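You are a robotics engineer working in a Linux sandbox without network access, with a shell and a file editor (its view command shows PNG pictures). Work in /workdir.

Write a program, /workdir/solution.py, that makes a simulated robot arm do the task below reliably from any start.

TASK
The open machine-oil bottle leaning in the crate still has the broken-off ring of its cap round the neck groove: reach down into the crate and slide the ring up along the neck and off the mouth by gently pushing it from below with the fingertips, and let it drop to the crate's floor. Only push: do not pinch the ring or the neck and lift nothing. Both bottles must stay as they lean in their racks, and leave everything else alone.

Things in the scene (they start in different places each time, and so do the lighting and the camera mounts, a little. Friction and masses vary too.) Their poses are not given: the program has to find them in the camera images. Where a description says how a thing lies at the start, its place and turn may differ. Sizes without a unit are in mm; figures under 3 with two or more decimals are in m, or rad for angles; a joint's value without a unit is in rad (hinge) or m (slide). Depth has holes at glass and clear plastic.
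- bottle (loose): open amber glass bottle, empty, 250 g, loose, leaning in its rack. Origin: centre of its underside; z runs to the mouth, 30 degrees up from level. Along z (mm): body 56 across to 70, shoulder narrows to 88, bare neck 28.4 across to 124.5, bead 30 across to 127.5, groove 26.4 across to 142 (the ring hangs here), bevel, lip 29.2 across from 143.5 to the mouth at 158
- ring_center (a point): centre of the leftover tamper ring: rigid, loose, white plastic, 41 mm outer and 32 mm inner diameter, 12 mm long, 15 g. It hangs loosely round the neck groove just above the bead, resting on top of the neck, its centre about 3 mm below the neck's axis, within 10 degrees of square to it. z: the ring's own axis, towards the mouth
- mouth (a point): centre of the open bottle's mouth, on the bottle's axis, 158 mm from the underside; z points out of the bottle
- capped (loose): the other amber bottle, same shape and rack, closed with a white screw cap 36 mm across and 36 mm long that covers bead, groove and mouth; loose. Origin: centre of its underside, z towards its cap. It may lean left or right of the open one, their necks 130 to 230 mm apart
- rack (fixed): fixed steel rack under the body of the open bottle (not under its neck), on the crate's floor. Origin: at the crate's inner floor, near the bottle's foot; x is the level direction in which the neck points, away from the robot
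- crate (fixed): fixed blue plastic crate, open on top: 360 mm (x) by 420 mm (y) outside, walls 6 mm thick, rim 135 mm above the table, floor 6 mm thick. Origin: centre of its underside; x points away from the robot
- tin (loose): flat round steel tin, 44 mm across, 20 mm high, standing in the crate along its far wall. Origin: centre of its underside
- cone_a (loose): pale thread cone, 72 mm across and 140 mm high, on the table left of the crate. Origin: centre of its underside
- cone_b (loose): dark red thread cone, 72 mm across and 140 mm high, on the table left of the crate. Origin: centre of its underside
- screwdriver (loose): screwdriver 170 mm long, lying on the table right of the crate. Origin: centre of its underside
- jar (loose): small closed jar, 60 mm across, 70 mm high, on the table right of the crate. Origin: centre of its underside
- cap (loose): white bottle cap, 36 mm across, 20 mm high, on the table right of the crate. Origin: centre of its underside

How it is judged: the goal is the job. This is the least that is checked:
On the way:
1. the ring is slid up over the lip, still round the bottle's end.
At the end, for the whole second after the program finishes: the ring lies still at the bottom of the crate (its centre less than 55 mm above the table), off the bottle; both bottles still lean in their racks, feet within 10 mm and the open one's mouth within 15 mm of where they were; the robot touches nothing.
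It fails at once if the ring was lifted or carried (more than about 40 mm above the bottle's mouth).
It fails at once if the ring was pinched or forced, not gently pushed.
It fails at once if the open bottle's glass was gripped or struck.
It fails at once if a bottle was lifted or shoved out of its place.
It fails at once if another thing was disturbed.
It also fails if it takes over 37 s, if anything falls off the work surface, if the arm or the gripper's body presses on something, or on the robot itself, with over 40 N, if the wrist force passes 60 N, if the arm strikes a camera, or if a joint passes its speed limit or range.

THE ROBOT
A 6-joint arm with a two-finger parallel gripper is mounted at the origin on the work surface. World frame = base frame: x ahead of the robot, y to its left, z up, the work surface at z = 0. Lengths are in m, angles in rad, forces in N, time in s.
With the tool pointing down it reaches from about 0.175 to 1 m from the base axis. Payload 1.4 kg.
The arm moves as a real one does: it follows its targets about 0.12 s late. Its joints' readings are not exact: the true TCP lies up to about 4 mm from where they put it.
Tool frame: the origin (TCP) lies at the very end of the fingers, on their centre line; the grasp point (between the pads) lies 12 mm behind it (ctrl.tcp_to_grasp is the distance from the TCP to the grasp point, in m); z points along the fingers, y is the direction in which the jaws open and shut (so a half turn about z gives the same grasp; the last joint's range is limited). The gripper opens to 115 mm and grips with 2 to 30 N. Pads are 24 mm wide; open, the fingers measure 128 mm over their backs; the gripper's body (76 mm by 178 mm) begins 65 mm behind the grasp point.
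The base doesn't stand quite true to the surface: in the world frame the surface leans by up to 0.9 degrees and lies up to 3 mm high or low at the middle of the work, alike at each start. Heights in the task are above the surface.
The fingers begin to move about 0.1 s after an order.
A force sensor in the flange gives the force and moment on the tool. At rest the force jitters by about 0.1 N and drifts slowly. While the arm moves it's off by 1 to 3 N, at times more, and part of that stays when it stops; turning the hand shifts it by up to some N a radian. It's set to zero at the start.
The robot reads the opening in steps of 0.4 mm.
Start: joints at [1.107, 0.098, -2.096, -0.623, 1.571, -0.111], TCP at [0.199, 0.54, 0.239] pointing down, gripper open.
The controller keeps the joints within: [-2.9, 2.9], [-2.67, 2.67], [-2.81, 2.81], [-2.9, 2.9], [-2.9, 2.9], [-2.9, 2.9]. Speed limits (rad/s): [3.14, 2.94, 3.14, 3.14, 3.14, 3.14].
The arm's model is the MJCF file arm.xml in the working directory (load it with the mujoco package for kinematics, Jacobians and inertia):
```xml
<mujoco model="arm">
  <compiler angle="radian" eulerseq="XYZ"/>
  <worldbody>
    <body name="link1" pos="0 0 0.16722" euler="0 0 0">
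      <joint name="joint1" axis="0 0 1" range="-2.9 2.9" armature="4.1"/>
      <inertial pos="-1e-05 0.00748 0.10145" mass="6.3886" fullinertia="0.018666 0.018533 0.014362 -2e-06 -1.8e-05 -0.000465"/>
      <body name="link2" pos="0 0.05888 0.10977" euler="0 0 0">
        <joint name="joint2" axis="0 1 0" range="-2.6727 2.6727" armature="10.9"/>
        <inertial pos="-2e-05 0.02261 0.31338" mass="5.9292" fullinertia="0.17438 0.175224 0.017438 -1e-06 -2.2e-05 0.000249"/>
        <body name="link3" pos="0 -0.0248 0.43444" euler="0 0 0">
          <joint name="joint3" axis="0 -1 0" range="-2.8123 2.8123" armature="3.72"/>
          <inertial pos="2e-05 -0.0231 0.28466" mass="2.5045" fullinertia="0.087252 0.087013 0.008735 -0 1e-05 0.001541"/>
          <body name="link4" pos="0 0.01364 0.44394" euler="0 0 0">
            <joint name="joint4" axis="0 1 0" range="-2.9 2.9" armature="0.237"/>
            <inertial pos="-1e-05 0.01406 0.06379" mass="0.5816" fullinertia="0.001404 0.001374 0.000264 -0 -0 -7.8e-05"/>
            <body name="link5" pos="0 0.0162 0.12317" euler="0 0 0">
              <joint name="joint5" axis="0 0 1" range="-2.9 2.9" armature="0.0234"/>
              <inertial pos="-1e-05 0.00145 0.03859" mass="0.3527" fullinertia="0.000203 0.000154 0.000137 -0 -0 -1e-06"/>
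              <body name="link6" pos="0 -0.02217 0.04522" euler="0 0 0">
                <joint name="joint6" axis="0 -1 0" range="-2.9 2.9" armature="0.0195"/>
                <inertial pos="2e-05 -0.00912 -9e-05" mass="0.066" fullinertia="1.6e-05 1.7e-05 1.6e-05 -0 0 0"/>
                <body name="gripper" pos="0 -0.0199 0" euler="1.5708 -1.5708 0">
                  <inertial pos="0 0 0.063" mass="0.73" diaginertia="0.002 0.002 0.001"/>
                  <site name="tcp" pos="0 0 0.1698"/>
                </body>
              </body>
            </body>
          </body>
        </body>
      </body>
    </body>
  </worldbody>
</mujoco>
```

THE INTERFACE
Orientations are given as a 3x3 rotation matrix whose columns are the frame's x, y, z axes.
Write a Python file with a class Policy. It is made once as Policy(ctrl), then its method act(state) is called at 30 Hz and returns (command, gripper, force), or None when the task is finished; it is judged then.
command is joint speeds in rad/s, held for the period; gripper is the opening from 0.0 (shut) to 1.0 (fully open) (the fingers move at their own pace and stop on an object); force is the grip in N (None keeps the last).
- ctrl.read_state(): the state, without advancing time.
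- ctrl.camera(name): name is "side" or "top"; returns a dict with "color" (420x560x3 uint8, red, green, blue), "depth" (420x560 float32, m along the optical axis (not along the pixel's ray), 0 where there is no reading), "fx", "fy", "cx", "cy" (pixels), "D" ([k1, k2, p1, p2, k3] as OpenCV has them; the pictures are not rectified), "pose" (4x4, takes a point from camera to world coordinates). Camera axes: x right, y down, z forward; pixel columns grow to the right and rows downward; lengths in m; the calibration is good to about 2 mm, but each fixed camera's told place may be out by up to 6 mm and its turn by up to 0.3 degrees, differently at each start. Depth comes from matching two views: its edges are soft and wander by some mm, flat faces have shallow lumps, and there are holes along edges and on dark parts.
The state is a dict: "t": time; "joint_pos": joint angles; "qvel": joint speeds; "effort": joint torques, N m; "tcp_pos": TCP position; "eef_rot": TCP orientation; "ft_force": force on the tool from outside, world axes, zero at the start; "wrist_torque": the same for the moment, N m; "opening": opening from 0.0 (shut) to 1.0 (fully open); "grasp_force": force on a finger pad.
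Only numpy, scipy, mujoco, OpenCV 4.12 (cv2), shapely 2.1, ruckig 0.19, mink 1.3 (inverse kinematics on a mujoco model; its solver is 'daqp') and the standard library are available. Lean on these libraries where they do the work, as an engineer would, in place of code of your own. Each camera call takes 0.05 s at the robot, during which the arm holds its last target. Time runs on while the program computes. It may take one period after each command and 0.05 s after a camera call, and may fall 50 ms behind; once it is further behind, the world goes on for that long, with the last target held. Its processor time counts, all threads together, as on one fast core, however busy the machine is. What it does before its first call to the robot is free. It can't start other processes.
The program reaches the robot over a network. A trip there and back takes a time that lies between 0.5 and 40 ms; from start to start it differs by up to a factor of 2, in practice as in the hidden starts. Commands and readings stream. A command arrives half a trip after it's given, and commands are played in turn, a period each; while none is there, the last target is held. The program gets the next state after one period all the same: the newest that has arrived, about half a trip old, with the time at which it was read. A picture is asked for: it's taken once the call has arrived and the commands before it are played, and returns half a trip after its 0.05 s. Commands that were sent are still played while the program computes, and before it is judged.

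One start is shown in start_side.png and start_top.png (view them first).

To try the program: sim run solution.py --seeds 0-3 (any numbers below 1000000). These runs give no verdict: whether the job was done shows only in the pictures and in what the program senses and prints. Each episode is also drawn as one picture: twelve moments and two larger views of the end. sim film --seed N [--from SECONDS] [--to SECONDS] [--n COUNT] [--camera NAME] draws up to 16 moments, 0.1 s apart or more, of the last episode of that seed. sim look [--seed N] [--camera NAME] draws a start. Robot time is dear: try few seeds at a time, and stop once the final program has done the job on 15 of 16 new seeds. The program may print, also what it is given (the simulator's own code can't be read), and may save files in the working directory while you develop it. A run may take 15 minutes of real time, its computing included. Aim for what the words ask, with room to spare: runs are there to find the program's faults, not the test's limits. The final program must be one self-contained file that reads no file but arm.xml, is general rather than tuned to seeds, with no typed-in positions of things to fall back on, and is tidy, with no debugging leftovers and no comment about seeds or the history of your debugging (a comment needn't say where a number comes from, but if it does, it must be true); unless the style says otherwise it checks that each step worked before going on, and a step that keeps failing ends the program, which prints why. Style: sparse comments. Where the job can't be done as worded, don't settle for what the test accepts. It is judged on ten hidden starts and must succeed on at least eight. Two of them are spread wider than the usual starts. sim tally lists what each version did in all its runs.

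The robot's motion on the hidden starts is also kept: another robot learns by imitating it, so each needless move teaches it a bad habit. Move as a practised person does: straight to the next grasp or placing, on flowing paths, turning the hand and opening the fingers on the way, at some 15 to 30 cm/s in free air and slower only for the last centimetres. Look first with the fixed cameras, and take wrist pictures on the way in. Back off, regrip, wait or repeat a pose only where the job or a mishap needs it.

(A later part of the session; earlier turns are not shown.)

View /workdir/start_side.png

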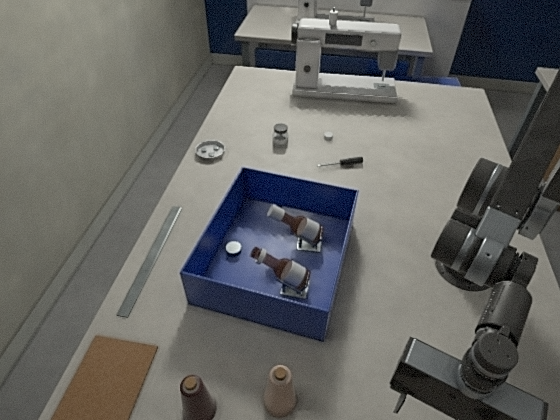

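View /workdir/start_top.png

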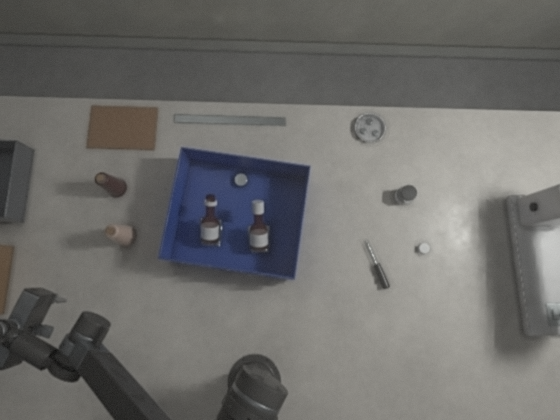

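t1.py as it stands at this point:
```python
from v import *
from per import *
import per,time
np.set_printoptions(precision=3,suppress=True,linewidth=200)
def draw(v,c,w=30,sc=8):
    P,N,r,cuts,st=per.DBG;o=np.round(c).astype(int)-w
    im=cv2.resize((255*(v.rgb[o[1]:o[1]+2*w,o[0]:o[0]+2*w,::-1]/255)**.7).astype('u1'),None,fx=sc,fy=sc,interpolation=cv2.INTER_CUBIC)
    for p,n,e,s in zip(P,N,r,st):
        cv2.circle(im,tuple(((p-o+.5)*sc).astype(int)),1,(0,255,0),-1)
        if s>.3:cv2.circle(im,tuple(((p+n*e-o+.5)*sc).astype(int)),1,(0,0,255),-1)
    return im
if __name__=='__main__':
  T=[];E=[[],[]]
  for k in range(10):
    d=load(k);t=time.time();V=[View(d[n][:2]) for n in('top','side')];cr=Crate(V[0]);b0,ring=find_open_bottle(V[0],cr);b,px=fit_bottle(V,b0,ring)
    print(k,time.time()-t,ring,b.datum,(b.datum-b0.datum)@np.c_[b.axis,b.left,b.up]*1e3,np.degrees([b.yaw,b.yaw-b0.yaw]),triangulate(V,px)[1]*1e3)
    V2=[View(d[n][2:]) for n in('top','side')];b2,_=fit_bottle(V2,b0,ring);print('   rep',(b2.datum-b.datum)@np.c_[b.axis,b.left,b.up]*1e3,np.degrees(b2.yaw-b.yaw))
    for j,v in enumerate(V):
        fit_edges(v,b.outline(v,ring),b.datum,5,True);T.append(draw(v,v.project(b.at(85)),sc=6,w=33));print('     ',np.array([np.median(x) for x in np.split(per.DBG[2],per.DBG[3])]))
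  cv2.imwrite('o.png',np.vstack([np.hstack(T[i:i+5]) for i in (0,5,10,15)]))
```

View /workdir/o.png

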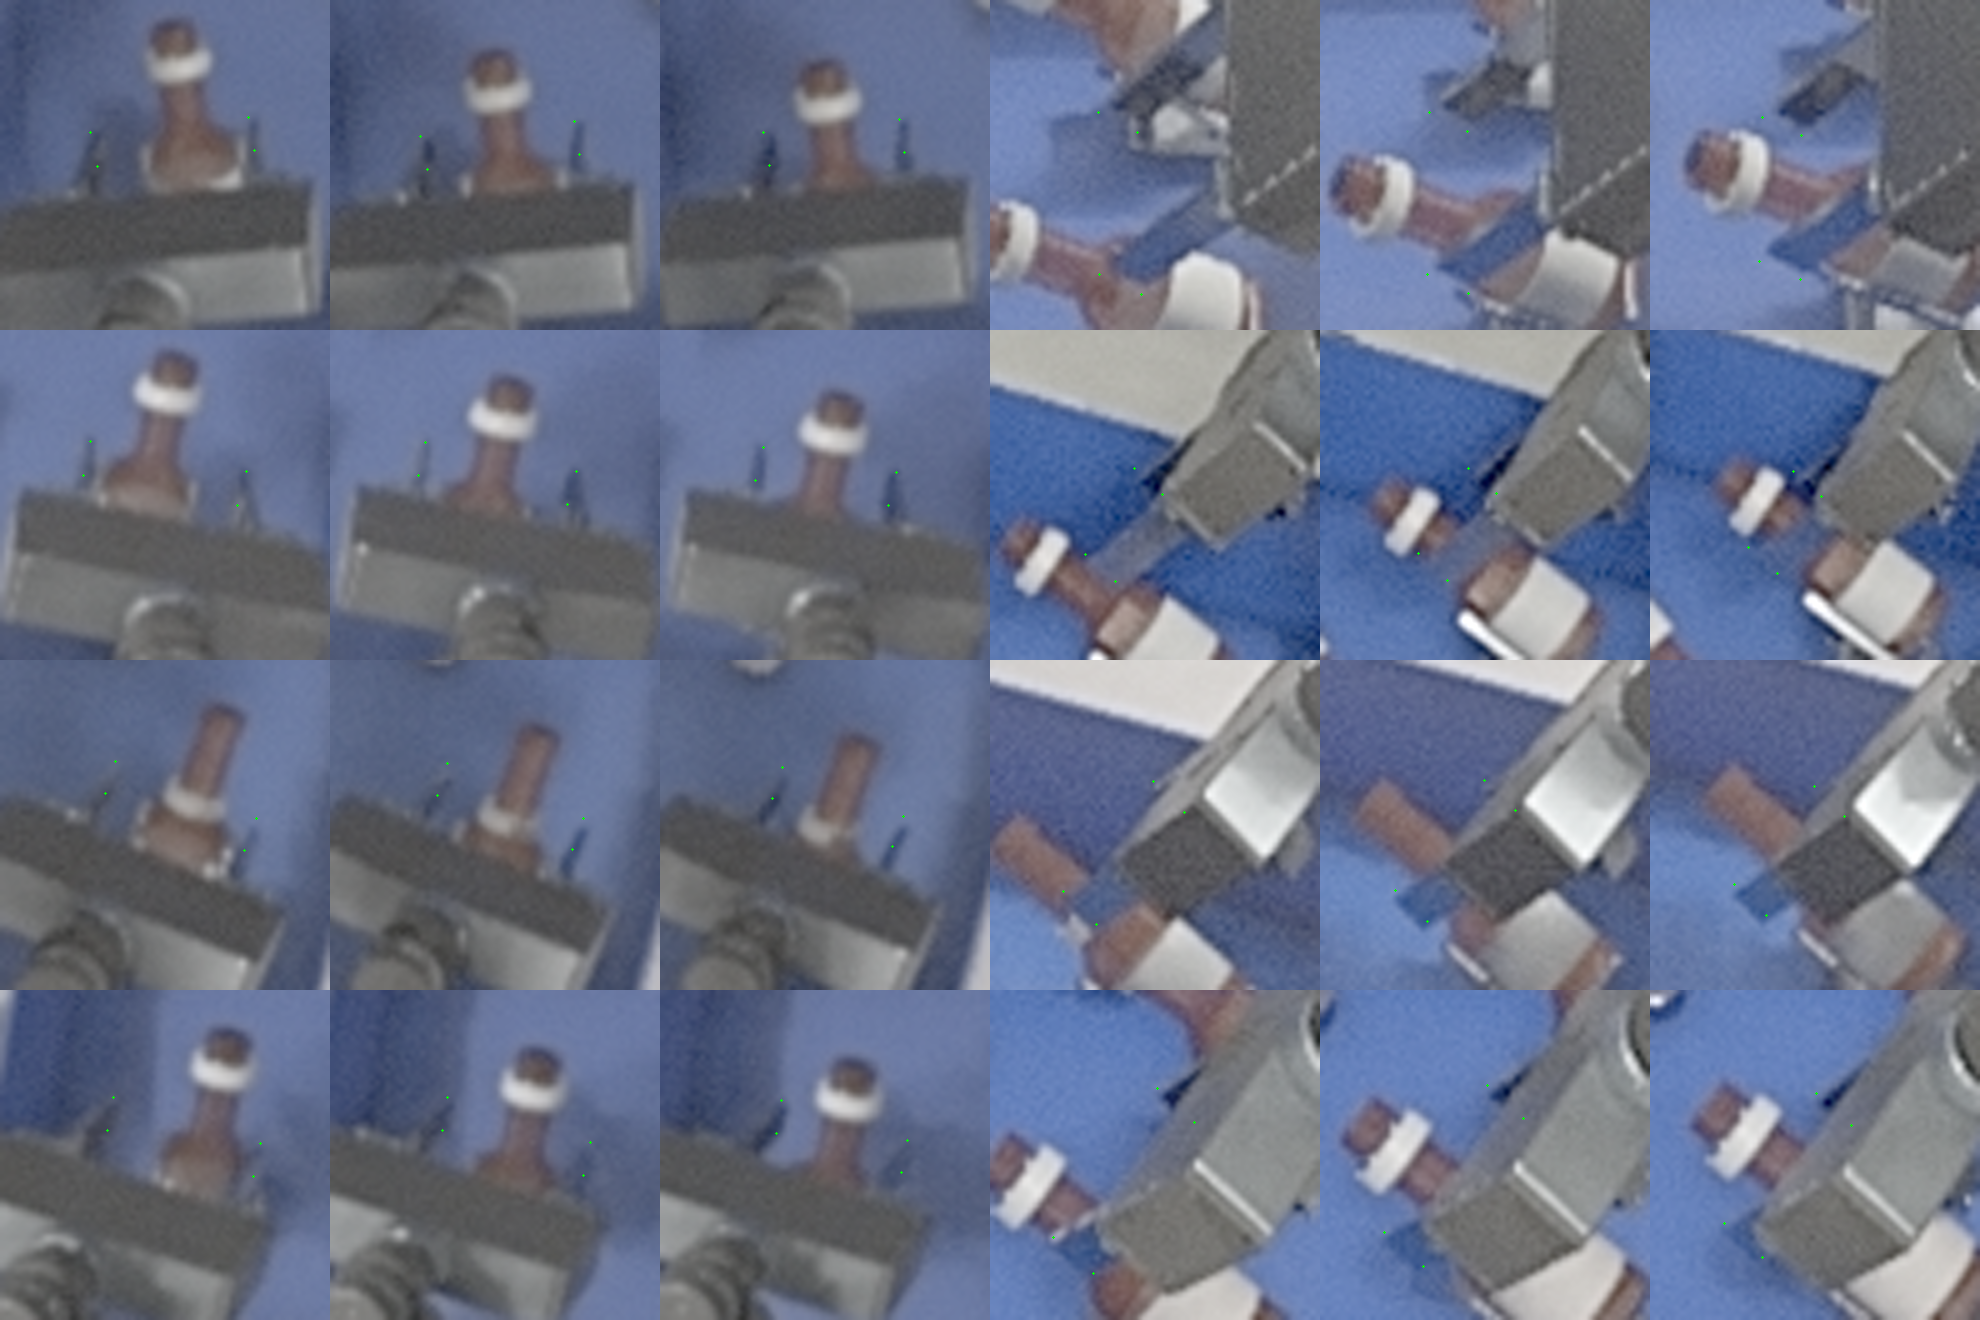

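```bash
cd /workdir; cat > t4.py <<'E'
from t1 import *
T=[]
for f in sorted(glob.glob('hov/*')):
    o=pickle.load(open(f,'rb'))
    for j in (0,1):
      for st,*cs in o[2:3]:
        v=View(cs[j]);w=49;sc=5;c=np.round(v.project(st['tcp_pos']-.12*st['eef_rot'][:,2])).astype(int)-w
        for k in (0,1):
          src=(255*(v.rgb[...,::-1]/255)**.7) if k==0 else np.dstack([np.clip(v.warm*3+220,0,255)]*3)
          im=cv2.resize(src[c[1]:c[1]+2*w,c[0]:c[0]+2*w].astype('u1'),None,fx=sc,fy=sc,interpolation=cv2.INTER_CUBIC)
          for y in(89,-89):
           for x in(-22,22):
            for z in (-95,-165):
              p=v.project(st['tcp_pos']+st['eef_rot']@[x,y,z]*1e-3);cv2.circle(im,tuple(((p-c+.5)*sc).astype(int)),2,(0,255,0),-1)
          T.append(im)
cv2.imwrite('o.png',np.vstack([np.hstack(T[i:i+4]) for i in range(0,len(T),4)]))
o=pickle.load(open('fing2.pkl','rb'));T=[]
for st,S,_ in o[1:5]:
    v=View(S);im=(255*(v.rgb[...,::-1]/255)**.7).astype('u1').copy();T.append(cv2.resize(im,None,fx=1.7,fy=1.7,interpolation=cv2.INTER_CUBIC))
cv2.imwrite('o2.png',np.vstack([np.hstack(T[:2]),np.hstack(T[2:])]))
E
python t4.py
```

View /workdir/o.png

View /workdir/o2.png

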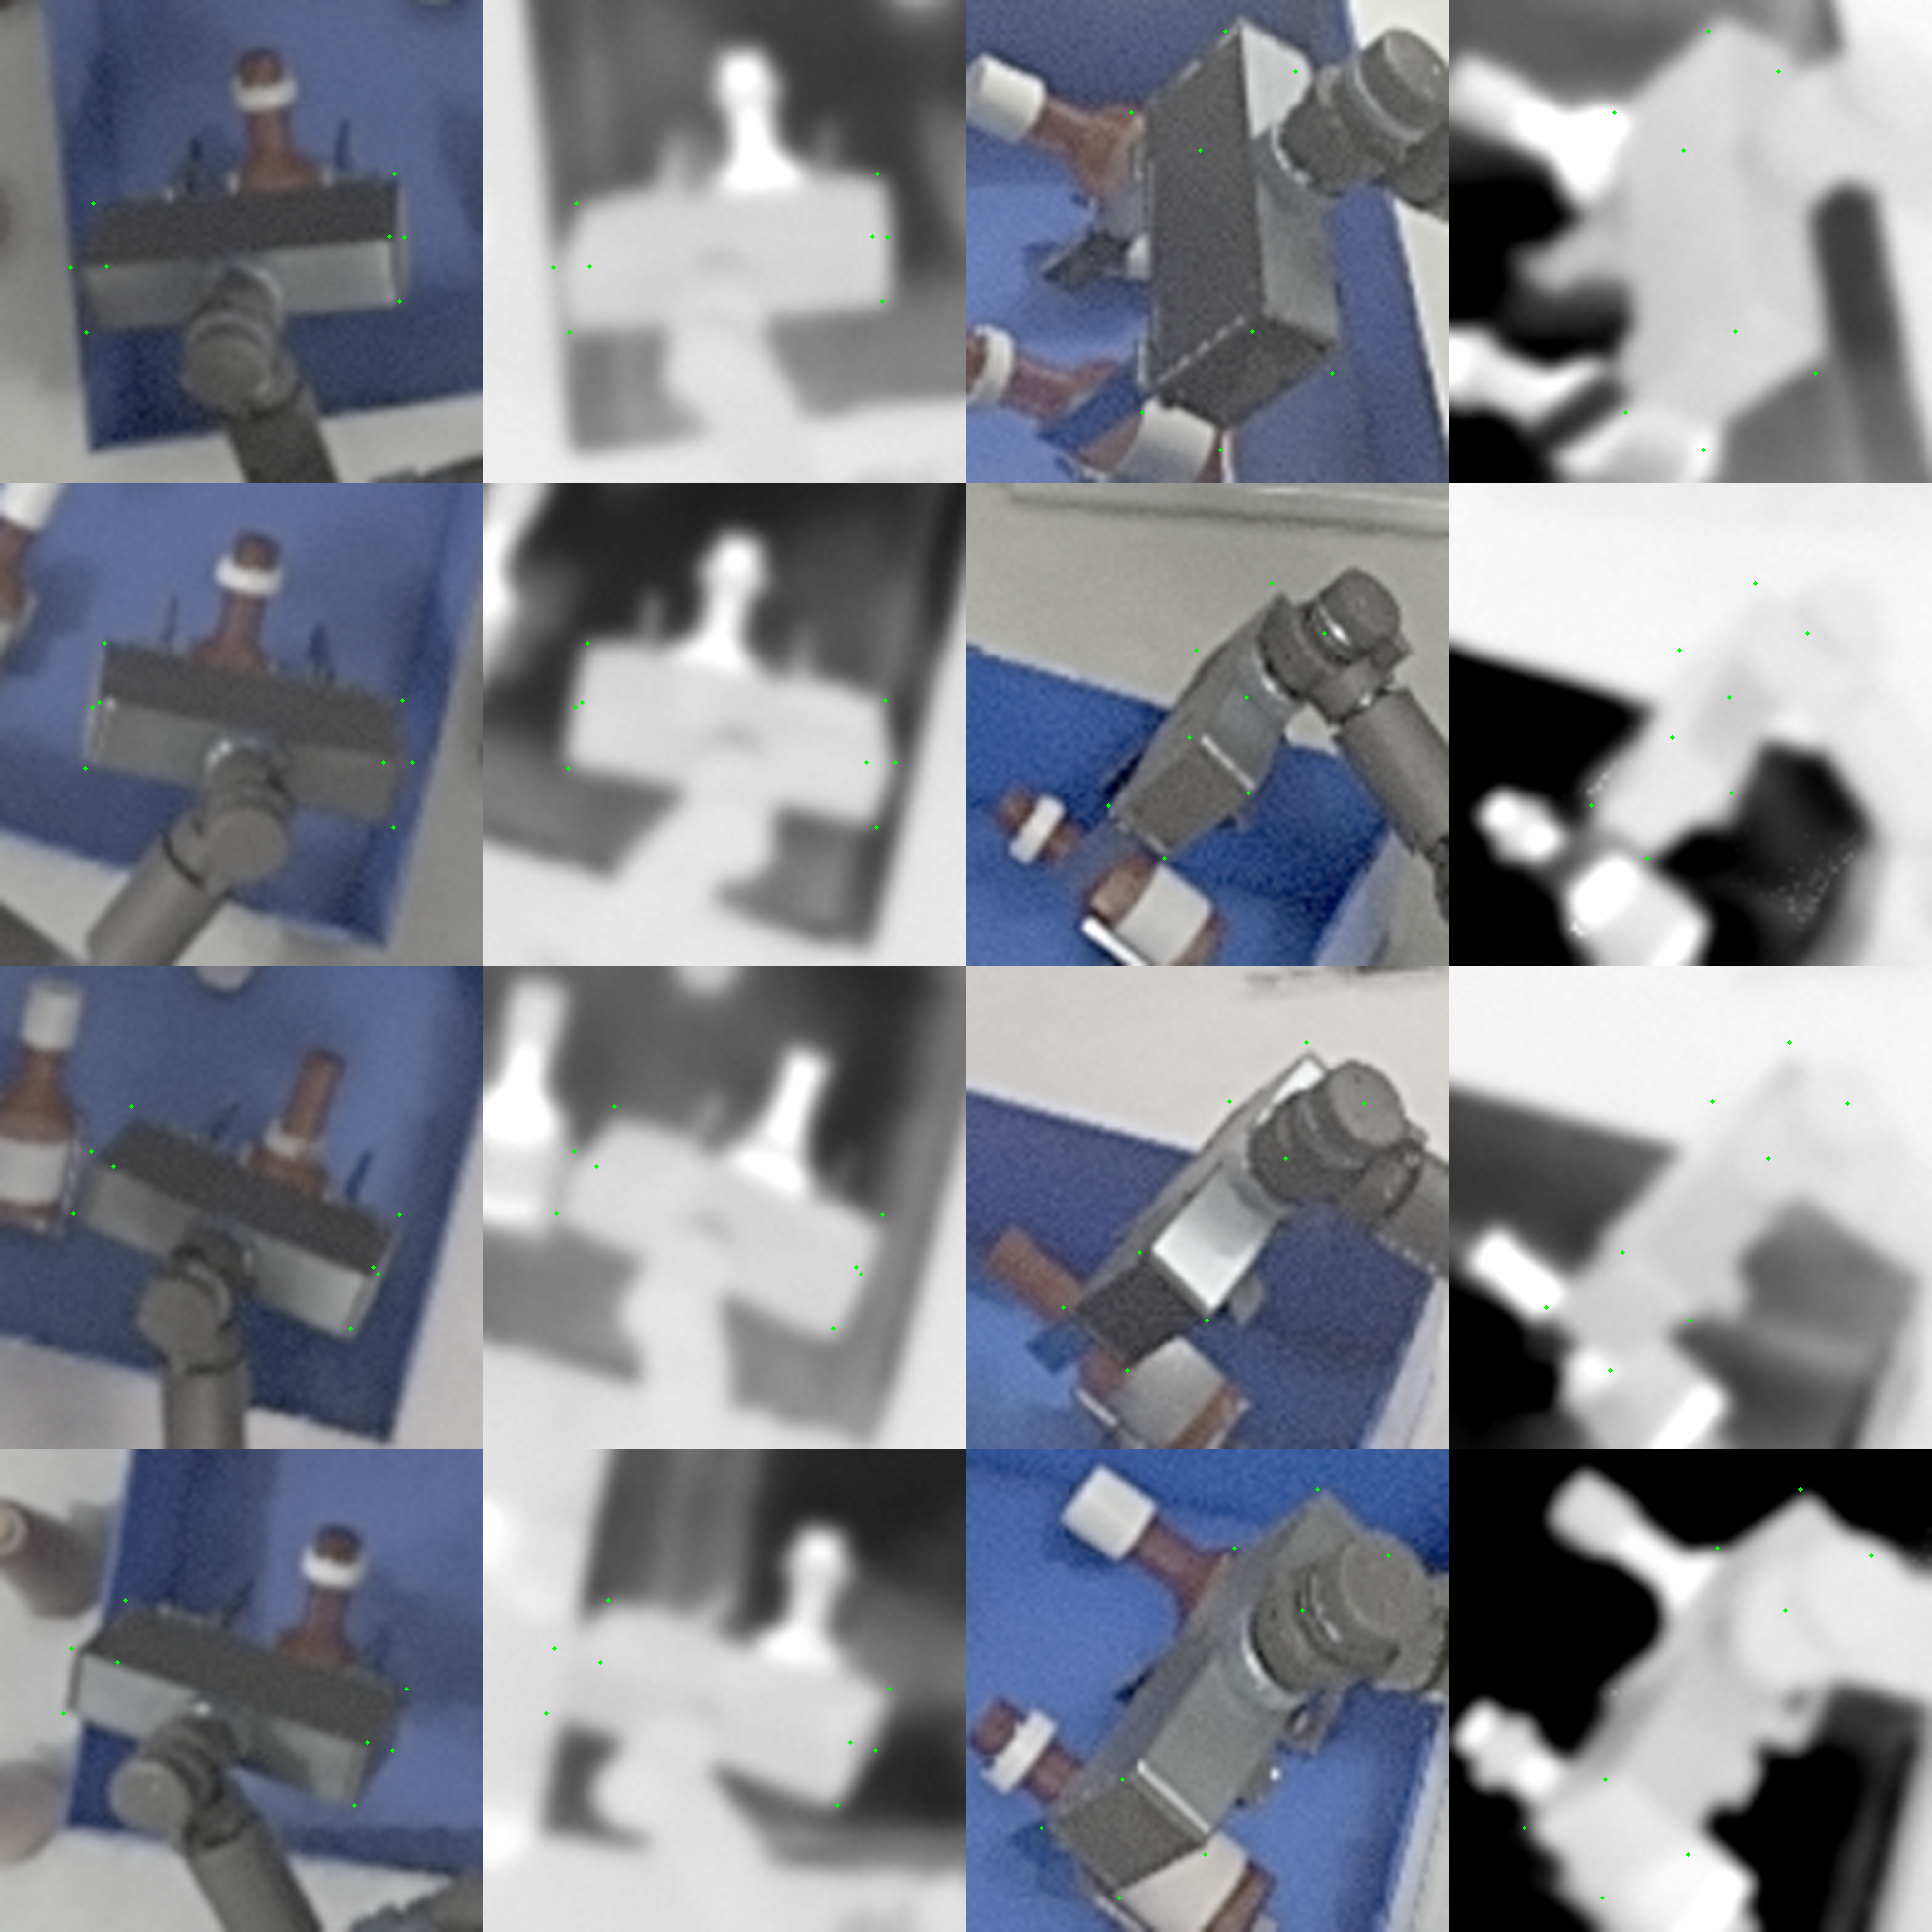

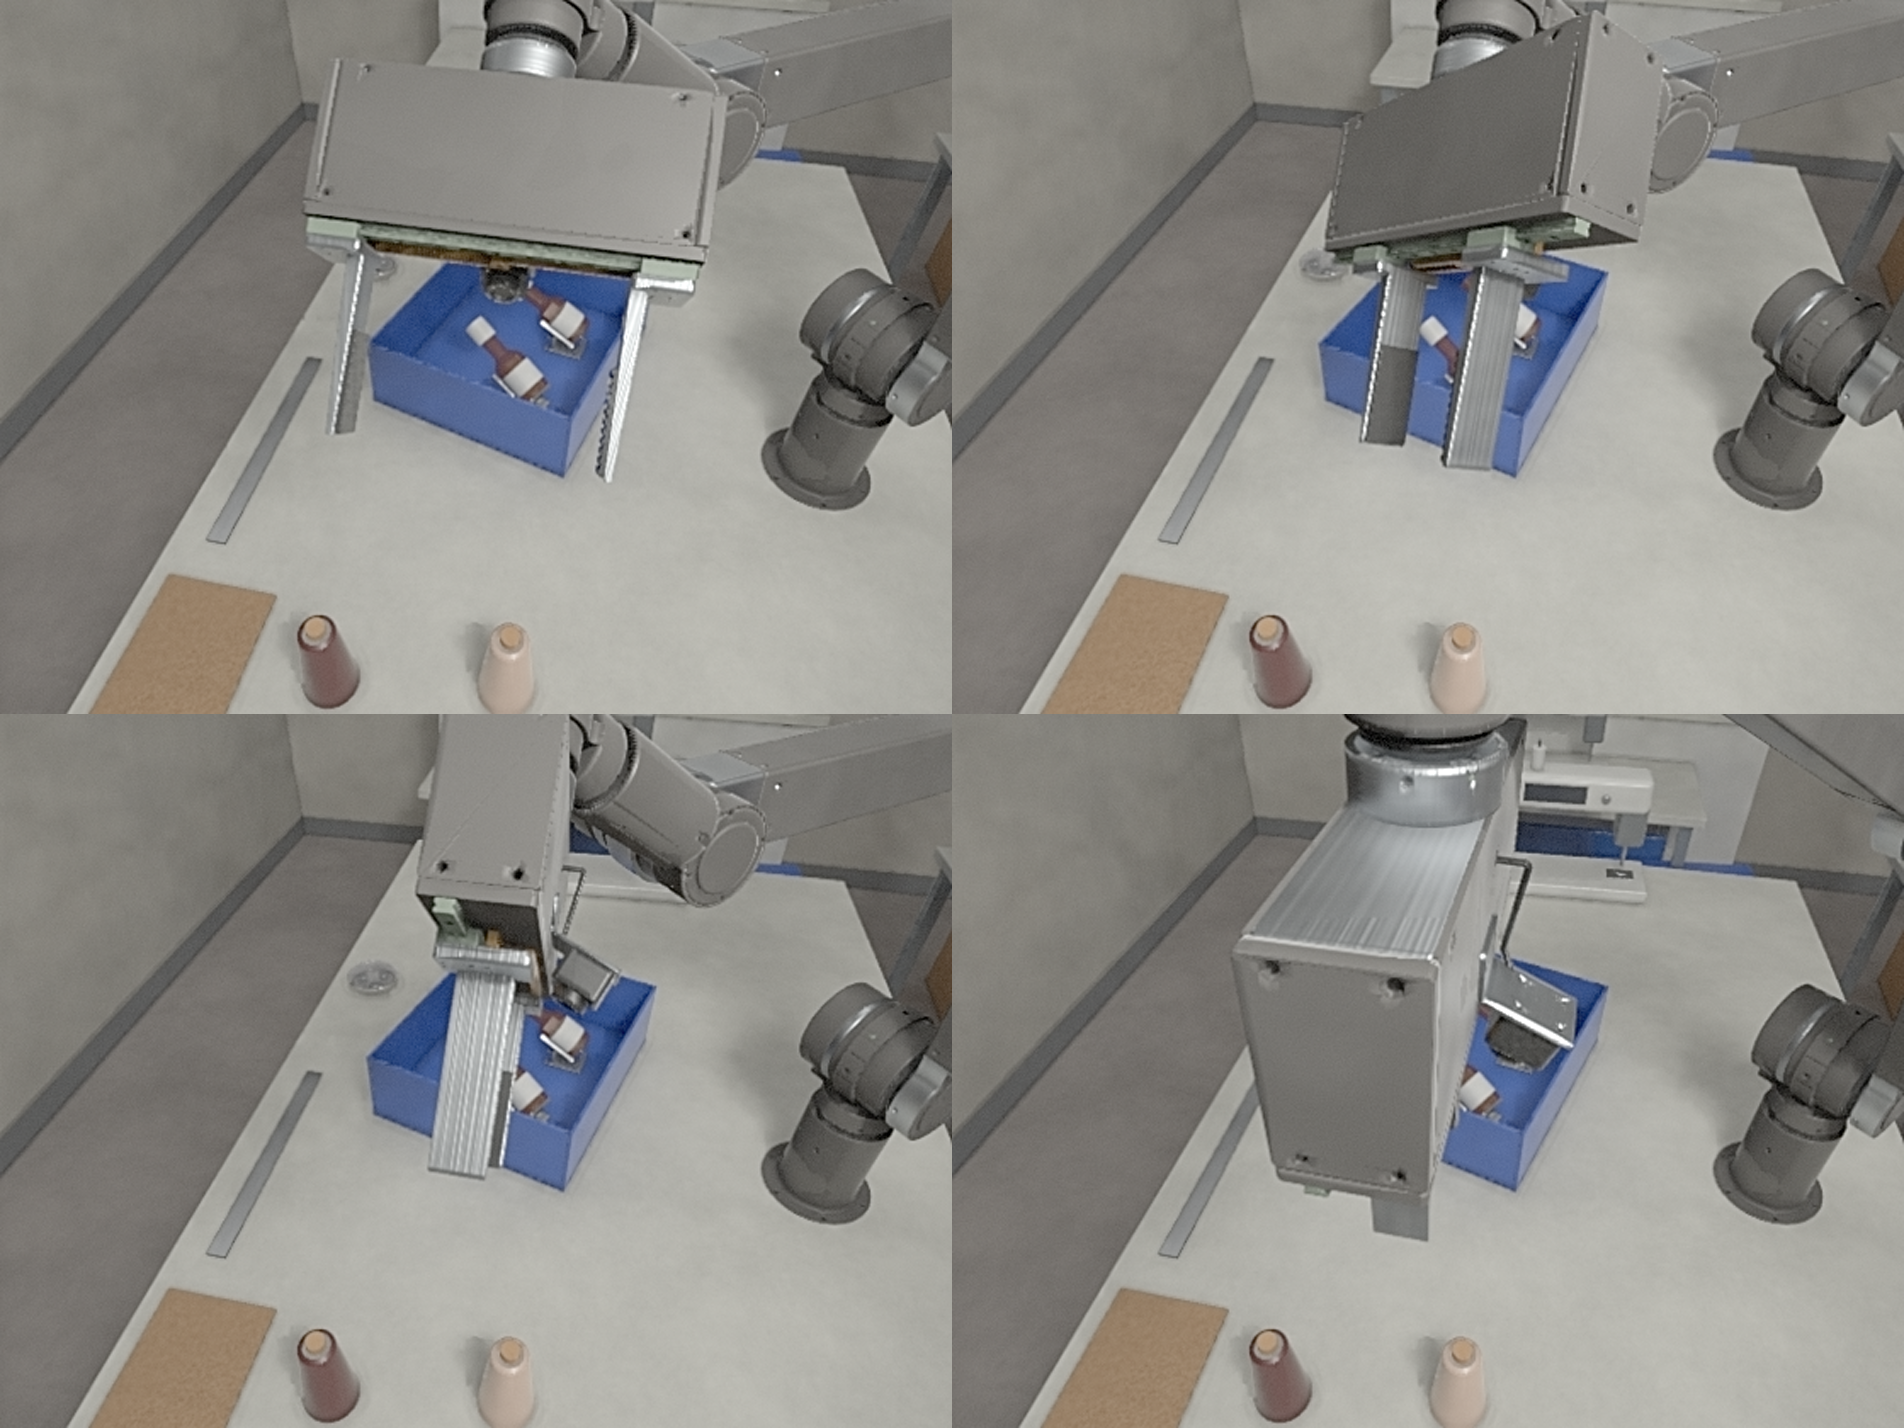

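```bash
cd /workdir; cat > t5.py <<'E'
from t1 import *
from scipy.optimize import least_squares
from scipy.spatial.transform import Rotation as Ro
o=pickle.load(open('fing2.pkl','rb'))[:5];V=[View(S) for _,S,_ in o]
# params: cam t(3) r(3), x0 x1 yh z0 z1, inner extra, thick, taper, half width
x=np.array([0,0,0,0,0,0,-22,22,89,-165,-95,0,6.,.035,12.,0])
def samples(x,st,v,sel=None):
    eye=(v.eye-st['tcp_pos'])@st['eef_rot']/MM;inn=st['opening']*57.5+x[11];out=[]
    boxes=[(np.array([[x[6],-x[8]+x[15],x[9]],[x[7],x[8]+x[15],x[10]]]),0)]+[(np.array([[-x[14],min(y),-42],[x[14],max(y),0]]),sg) for sg in(1,-1) for y in [sg*np.array([inn,inn+x[12]])]]
    for bi,(box,sg) in enumerate(boxes):
        for i,j in((0,1),(0,2),(1,2)):
            k=3-i-j
            for a,b in np.ndindex(2,2):
                fa=((eye[i]-box[a,i])*(2*a-1)>0,(eye[j]-box[b,j])*(2*b-1)>0)
                p=np.zeros((14,3));p[:,i]=box[a,i];p[:,j]=box[b,j];p[:,k]=box[0,k]+np.linspace(.1,.9,14)*(box[1,k]-box[0,k])
                if sg: p[:,1]+=-sg*x[13]*p[:,2]*(abs(p[:,1])>inn+1)
                vis=np.ones(14,bool)&(fa[0]!=fa[1])&(not(sg and j==2 and b==0))
                for bj,(ob,_) in enumerate(boxes):
                    if bj!=bi and sg: vis&=~hidden(p,eye,ob+[[-2,-2,-40*(bj>0)],[2,2,2]])
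                if not sg and j==2 and b==1: vis&=k==0
                out.append((p,np.tile(np.eye(3)[k],(14,1)),vis))
    return [np.concatenate(z) for z in zip(*out)]
def pr(x,st,v,p):
    W=st['tcp_pos']+MM*p@st['eef_rot'].T;c=o[0][0]['tcp_pos'];return v.project(Ro.from_rotvec(x[3:6]*1e-3).apply(W-c)+c+x[:3]*MM)
for rng in (9,6,4,3,2.5,2.5):
    M=[]
    for (st,_,_),v in zip(o,V):
        p,t,vis=samples(x,st,v);P=pr(x,st,v,p);N=unit(pr(x,st,v,p+t)-P)@[[0,1],[-1,0]];s=np.arange(-rng,rng+.01,.2)[:,None,None]
        g=sum((sample(v.rgb[...,c],P+(s+.7)*N)-sample(v.rgb[...,c],P+(s-.7)*N))**2 for c in range(3))**.5
        ok=vis&(g.max(0)>25)&(P>5).all(1)&(P<[555,415]).all(1);M.append((P+s[g.argmax(0),0]*N,N,ok))
    def res(x): return np.r_[np.concatenate([((pr(x,st,v,samples(x,st,v)[0])-P)*N).sum(1)[ok] for (st,_,_),v,(P,N,ok) in zip(o,V,M)]),x[3:6]*.1]
    r=least_squares(res,x,loss='cauchy',f_scale=rng/4,diff_step=None);x=r.x;print(x.round(2),np.median(abs(r.fun)))
T=[]
for (st,_,_),v,(P,N,ok) in list(zip(o,V,M))[1:]:
    im=cv2.resize((255*(v.rgb[...,::-1]/255)**.7).astype('u1'),None,fx=3,fy=3,interpolation=cv2.INTER_CUBIC)
    for p in pr(x,st,v,samples(x,st,v)[0])[ok]: cv2.circle(im,tuple(((p+.5)*3).astype(int)),1,(0,0,255),-1)
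    T.append(im[:950,450:1350])
    P=v.cloud(v.depth<.4);c=o[0][0]['tcp_pos'];P=Ro.from_rotvec(-x[3:6]*1e-3).apply(P-c-x[:3]*MM)+c;Q=(P-st['tcp_pos'])@st['eef_rot']/MM
    print([np.median(Q[m,i]).round(1) if m.sum()>30 else None for i,m in ((0,(abs(Q-[22,0,-130])<[5,70,25]).all(1)),(1,(abs(Q-[0,-89,-130])<[15,5,25]).all(1)),(2,(abs(Q-[0,-55,-165])<[15,25,5]).all(1)))])
cv2.imwrite('o.png',np.vstack([np.hstack(T[:2]),np.hstack(T[2:])]))
E
python t5.py
```

View /workdir/o.png

```text
[   1.26    3.57    0.43  -13.69   16.06   -9.97  -20.84   22.03   83.03 -163.64  -96.25    0.97    3.39    0.01    9.29   -1.82] 1.061442819747302
[   2.78    1.78   -2.63   -8.32   10.46  -11.73  -21.38   21.95   84.14 -166.25  -98.78    2.63   -0.     23.16   10.77   -2.1 ] 0.9130008889004824
[   2.87    1.8    -2.54   -8.32   10.45  -11.66  -21.32   21.75   84.21 -166.33  -98.84    2.36   -0.     23.16   10.69   -2.24] 0.8044850850556425
[   2.89    1.93   -2.54   -8.29   10.4   -11.66  -21.27   21.65   84.21 -166.38  -99.      2.33   -0.     23.16   10.68   -2.27] 0.6617533693887884
[   2.94    1.99   -2.54   -8.26   10.37  -11.66  -21.28   21.57   84.22 -166.41  -99.09    2.4     0.     23.16   10.46   -2.3 ] 0.5284712134221992
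[   2.96    1.98   -2.52   -8.25   10.36  -11.66  -21.28   21.56   84.22 -166.41  -99.1     2.42   -0.     23.16   10.41   -2.31] 0.5259591550390947
[np.float64(17.2), np.float64(-86.5), np.float64(-164.7)]
[np.float64(18.2), np.float64(-84.4), None]
[None, np.float64(-84.3), None]
[None, np.float64(-86.1), np.float64(-166.3)]
```

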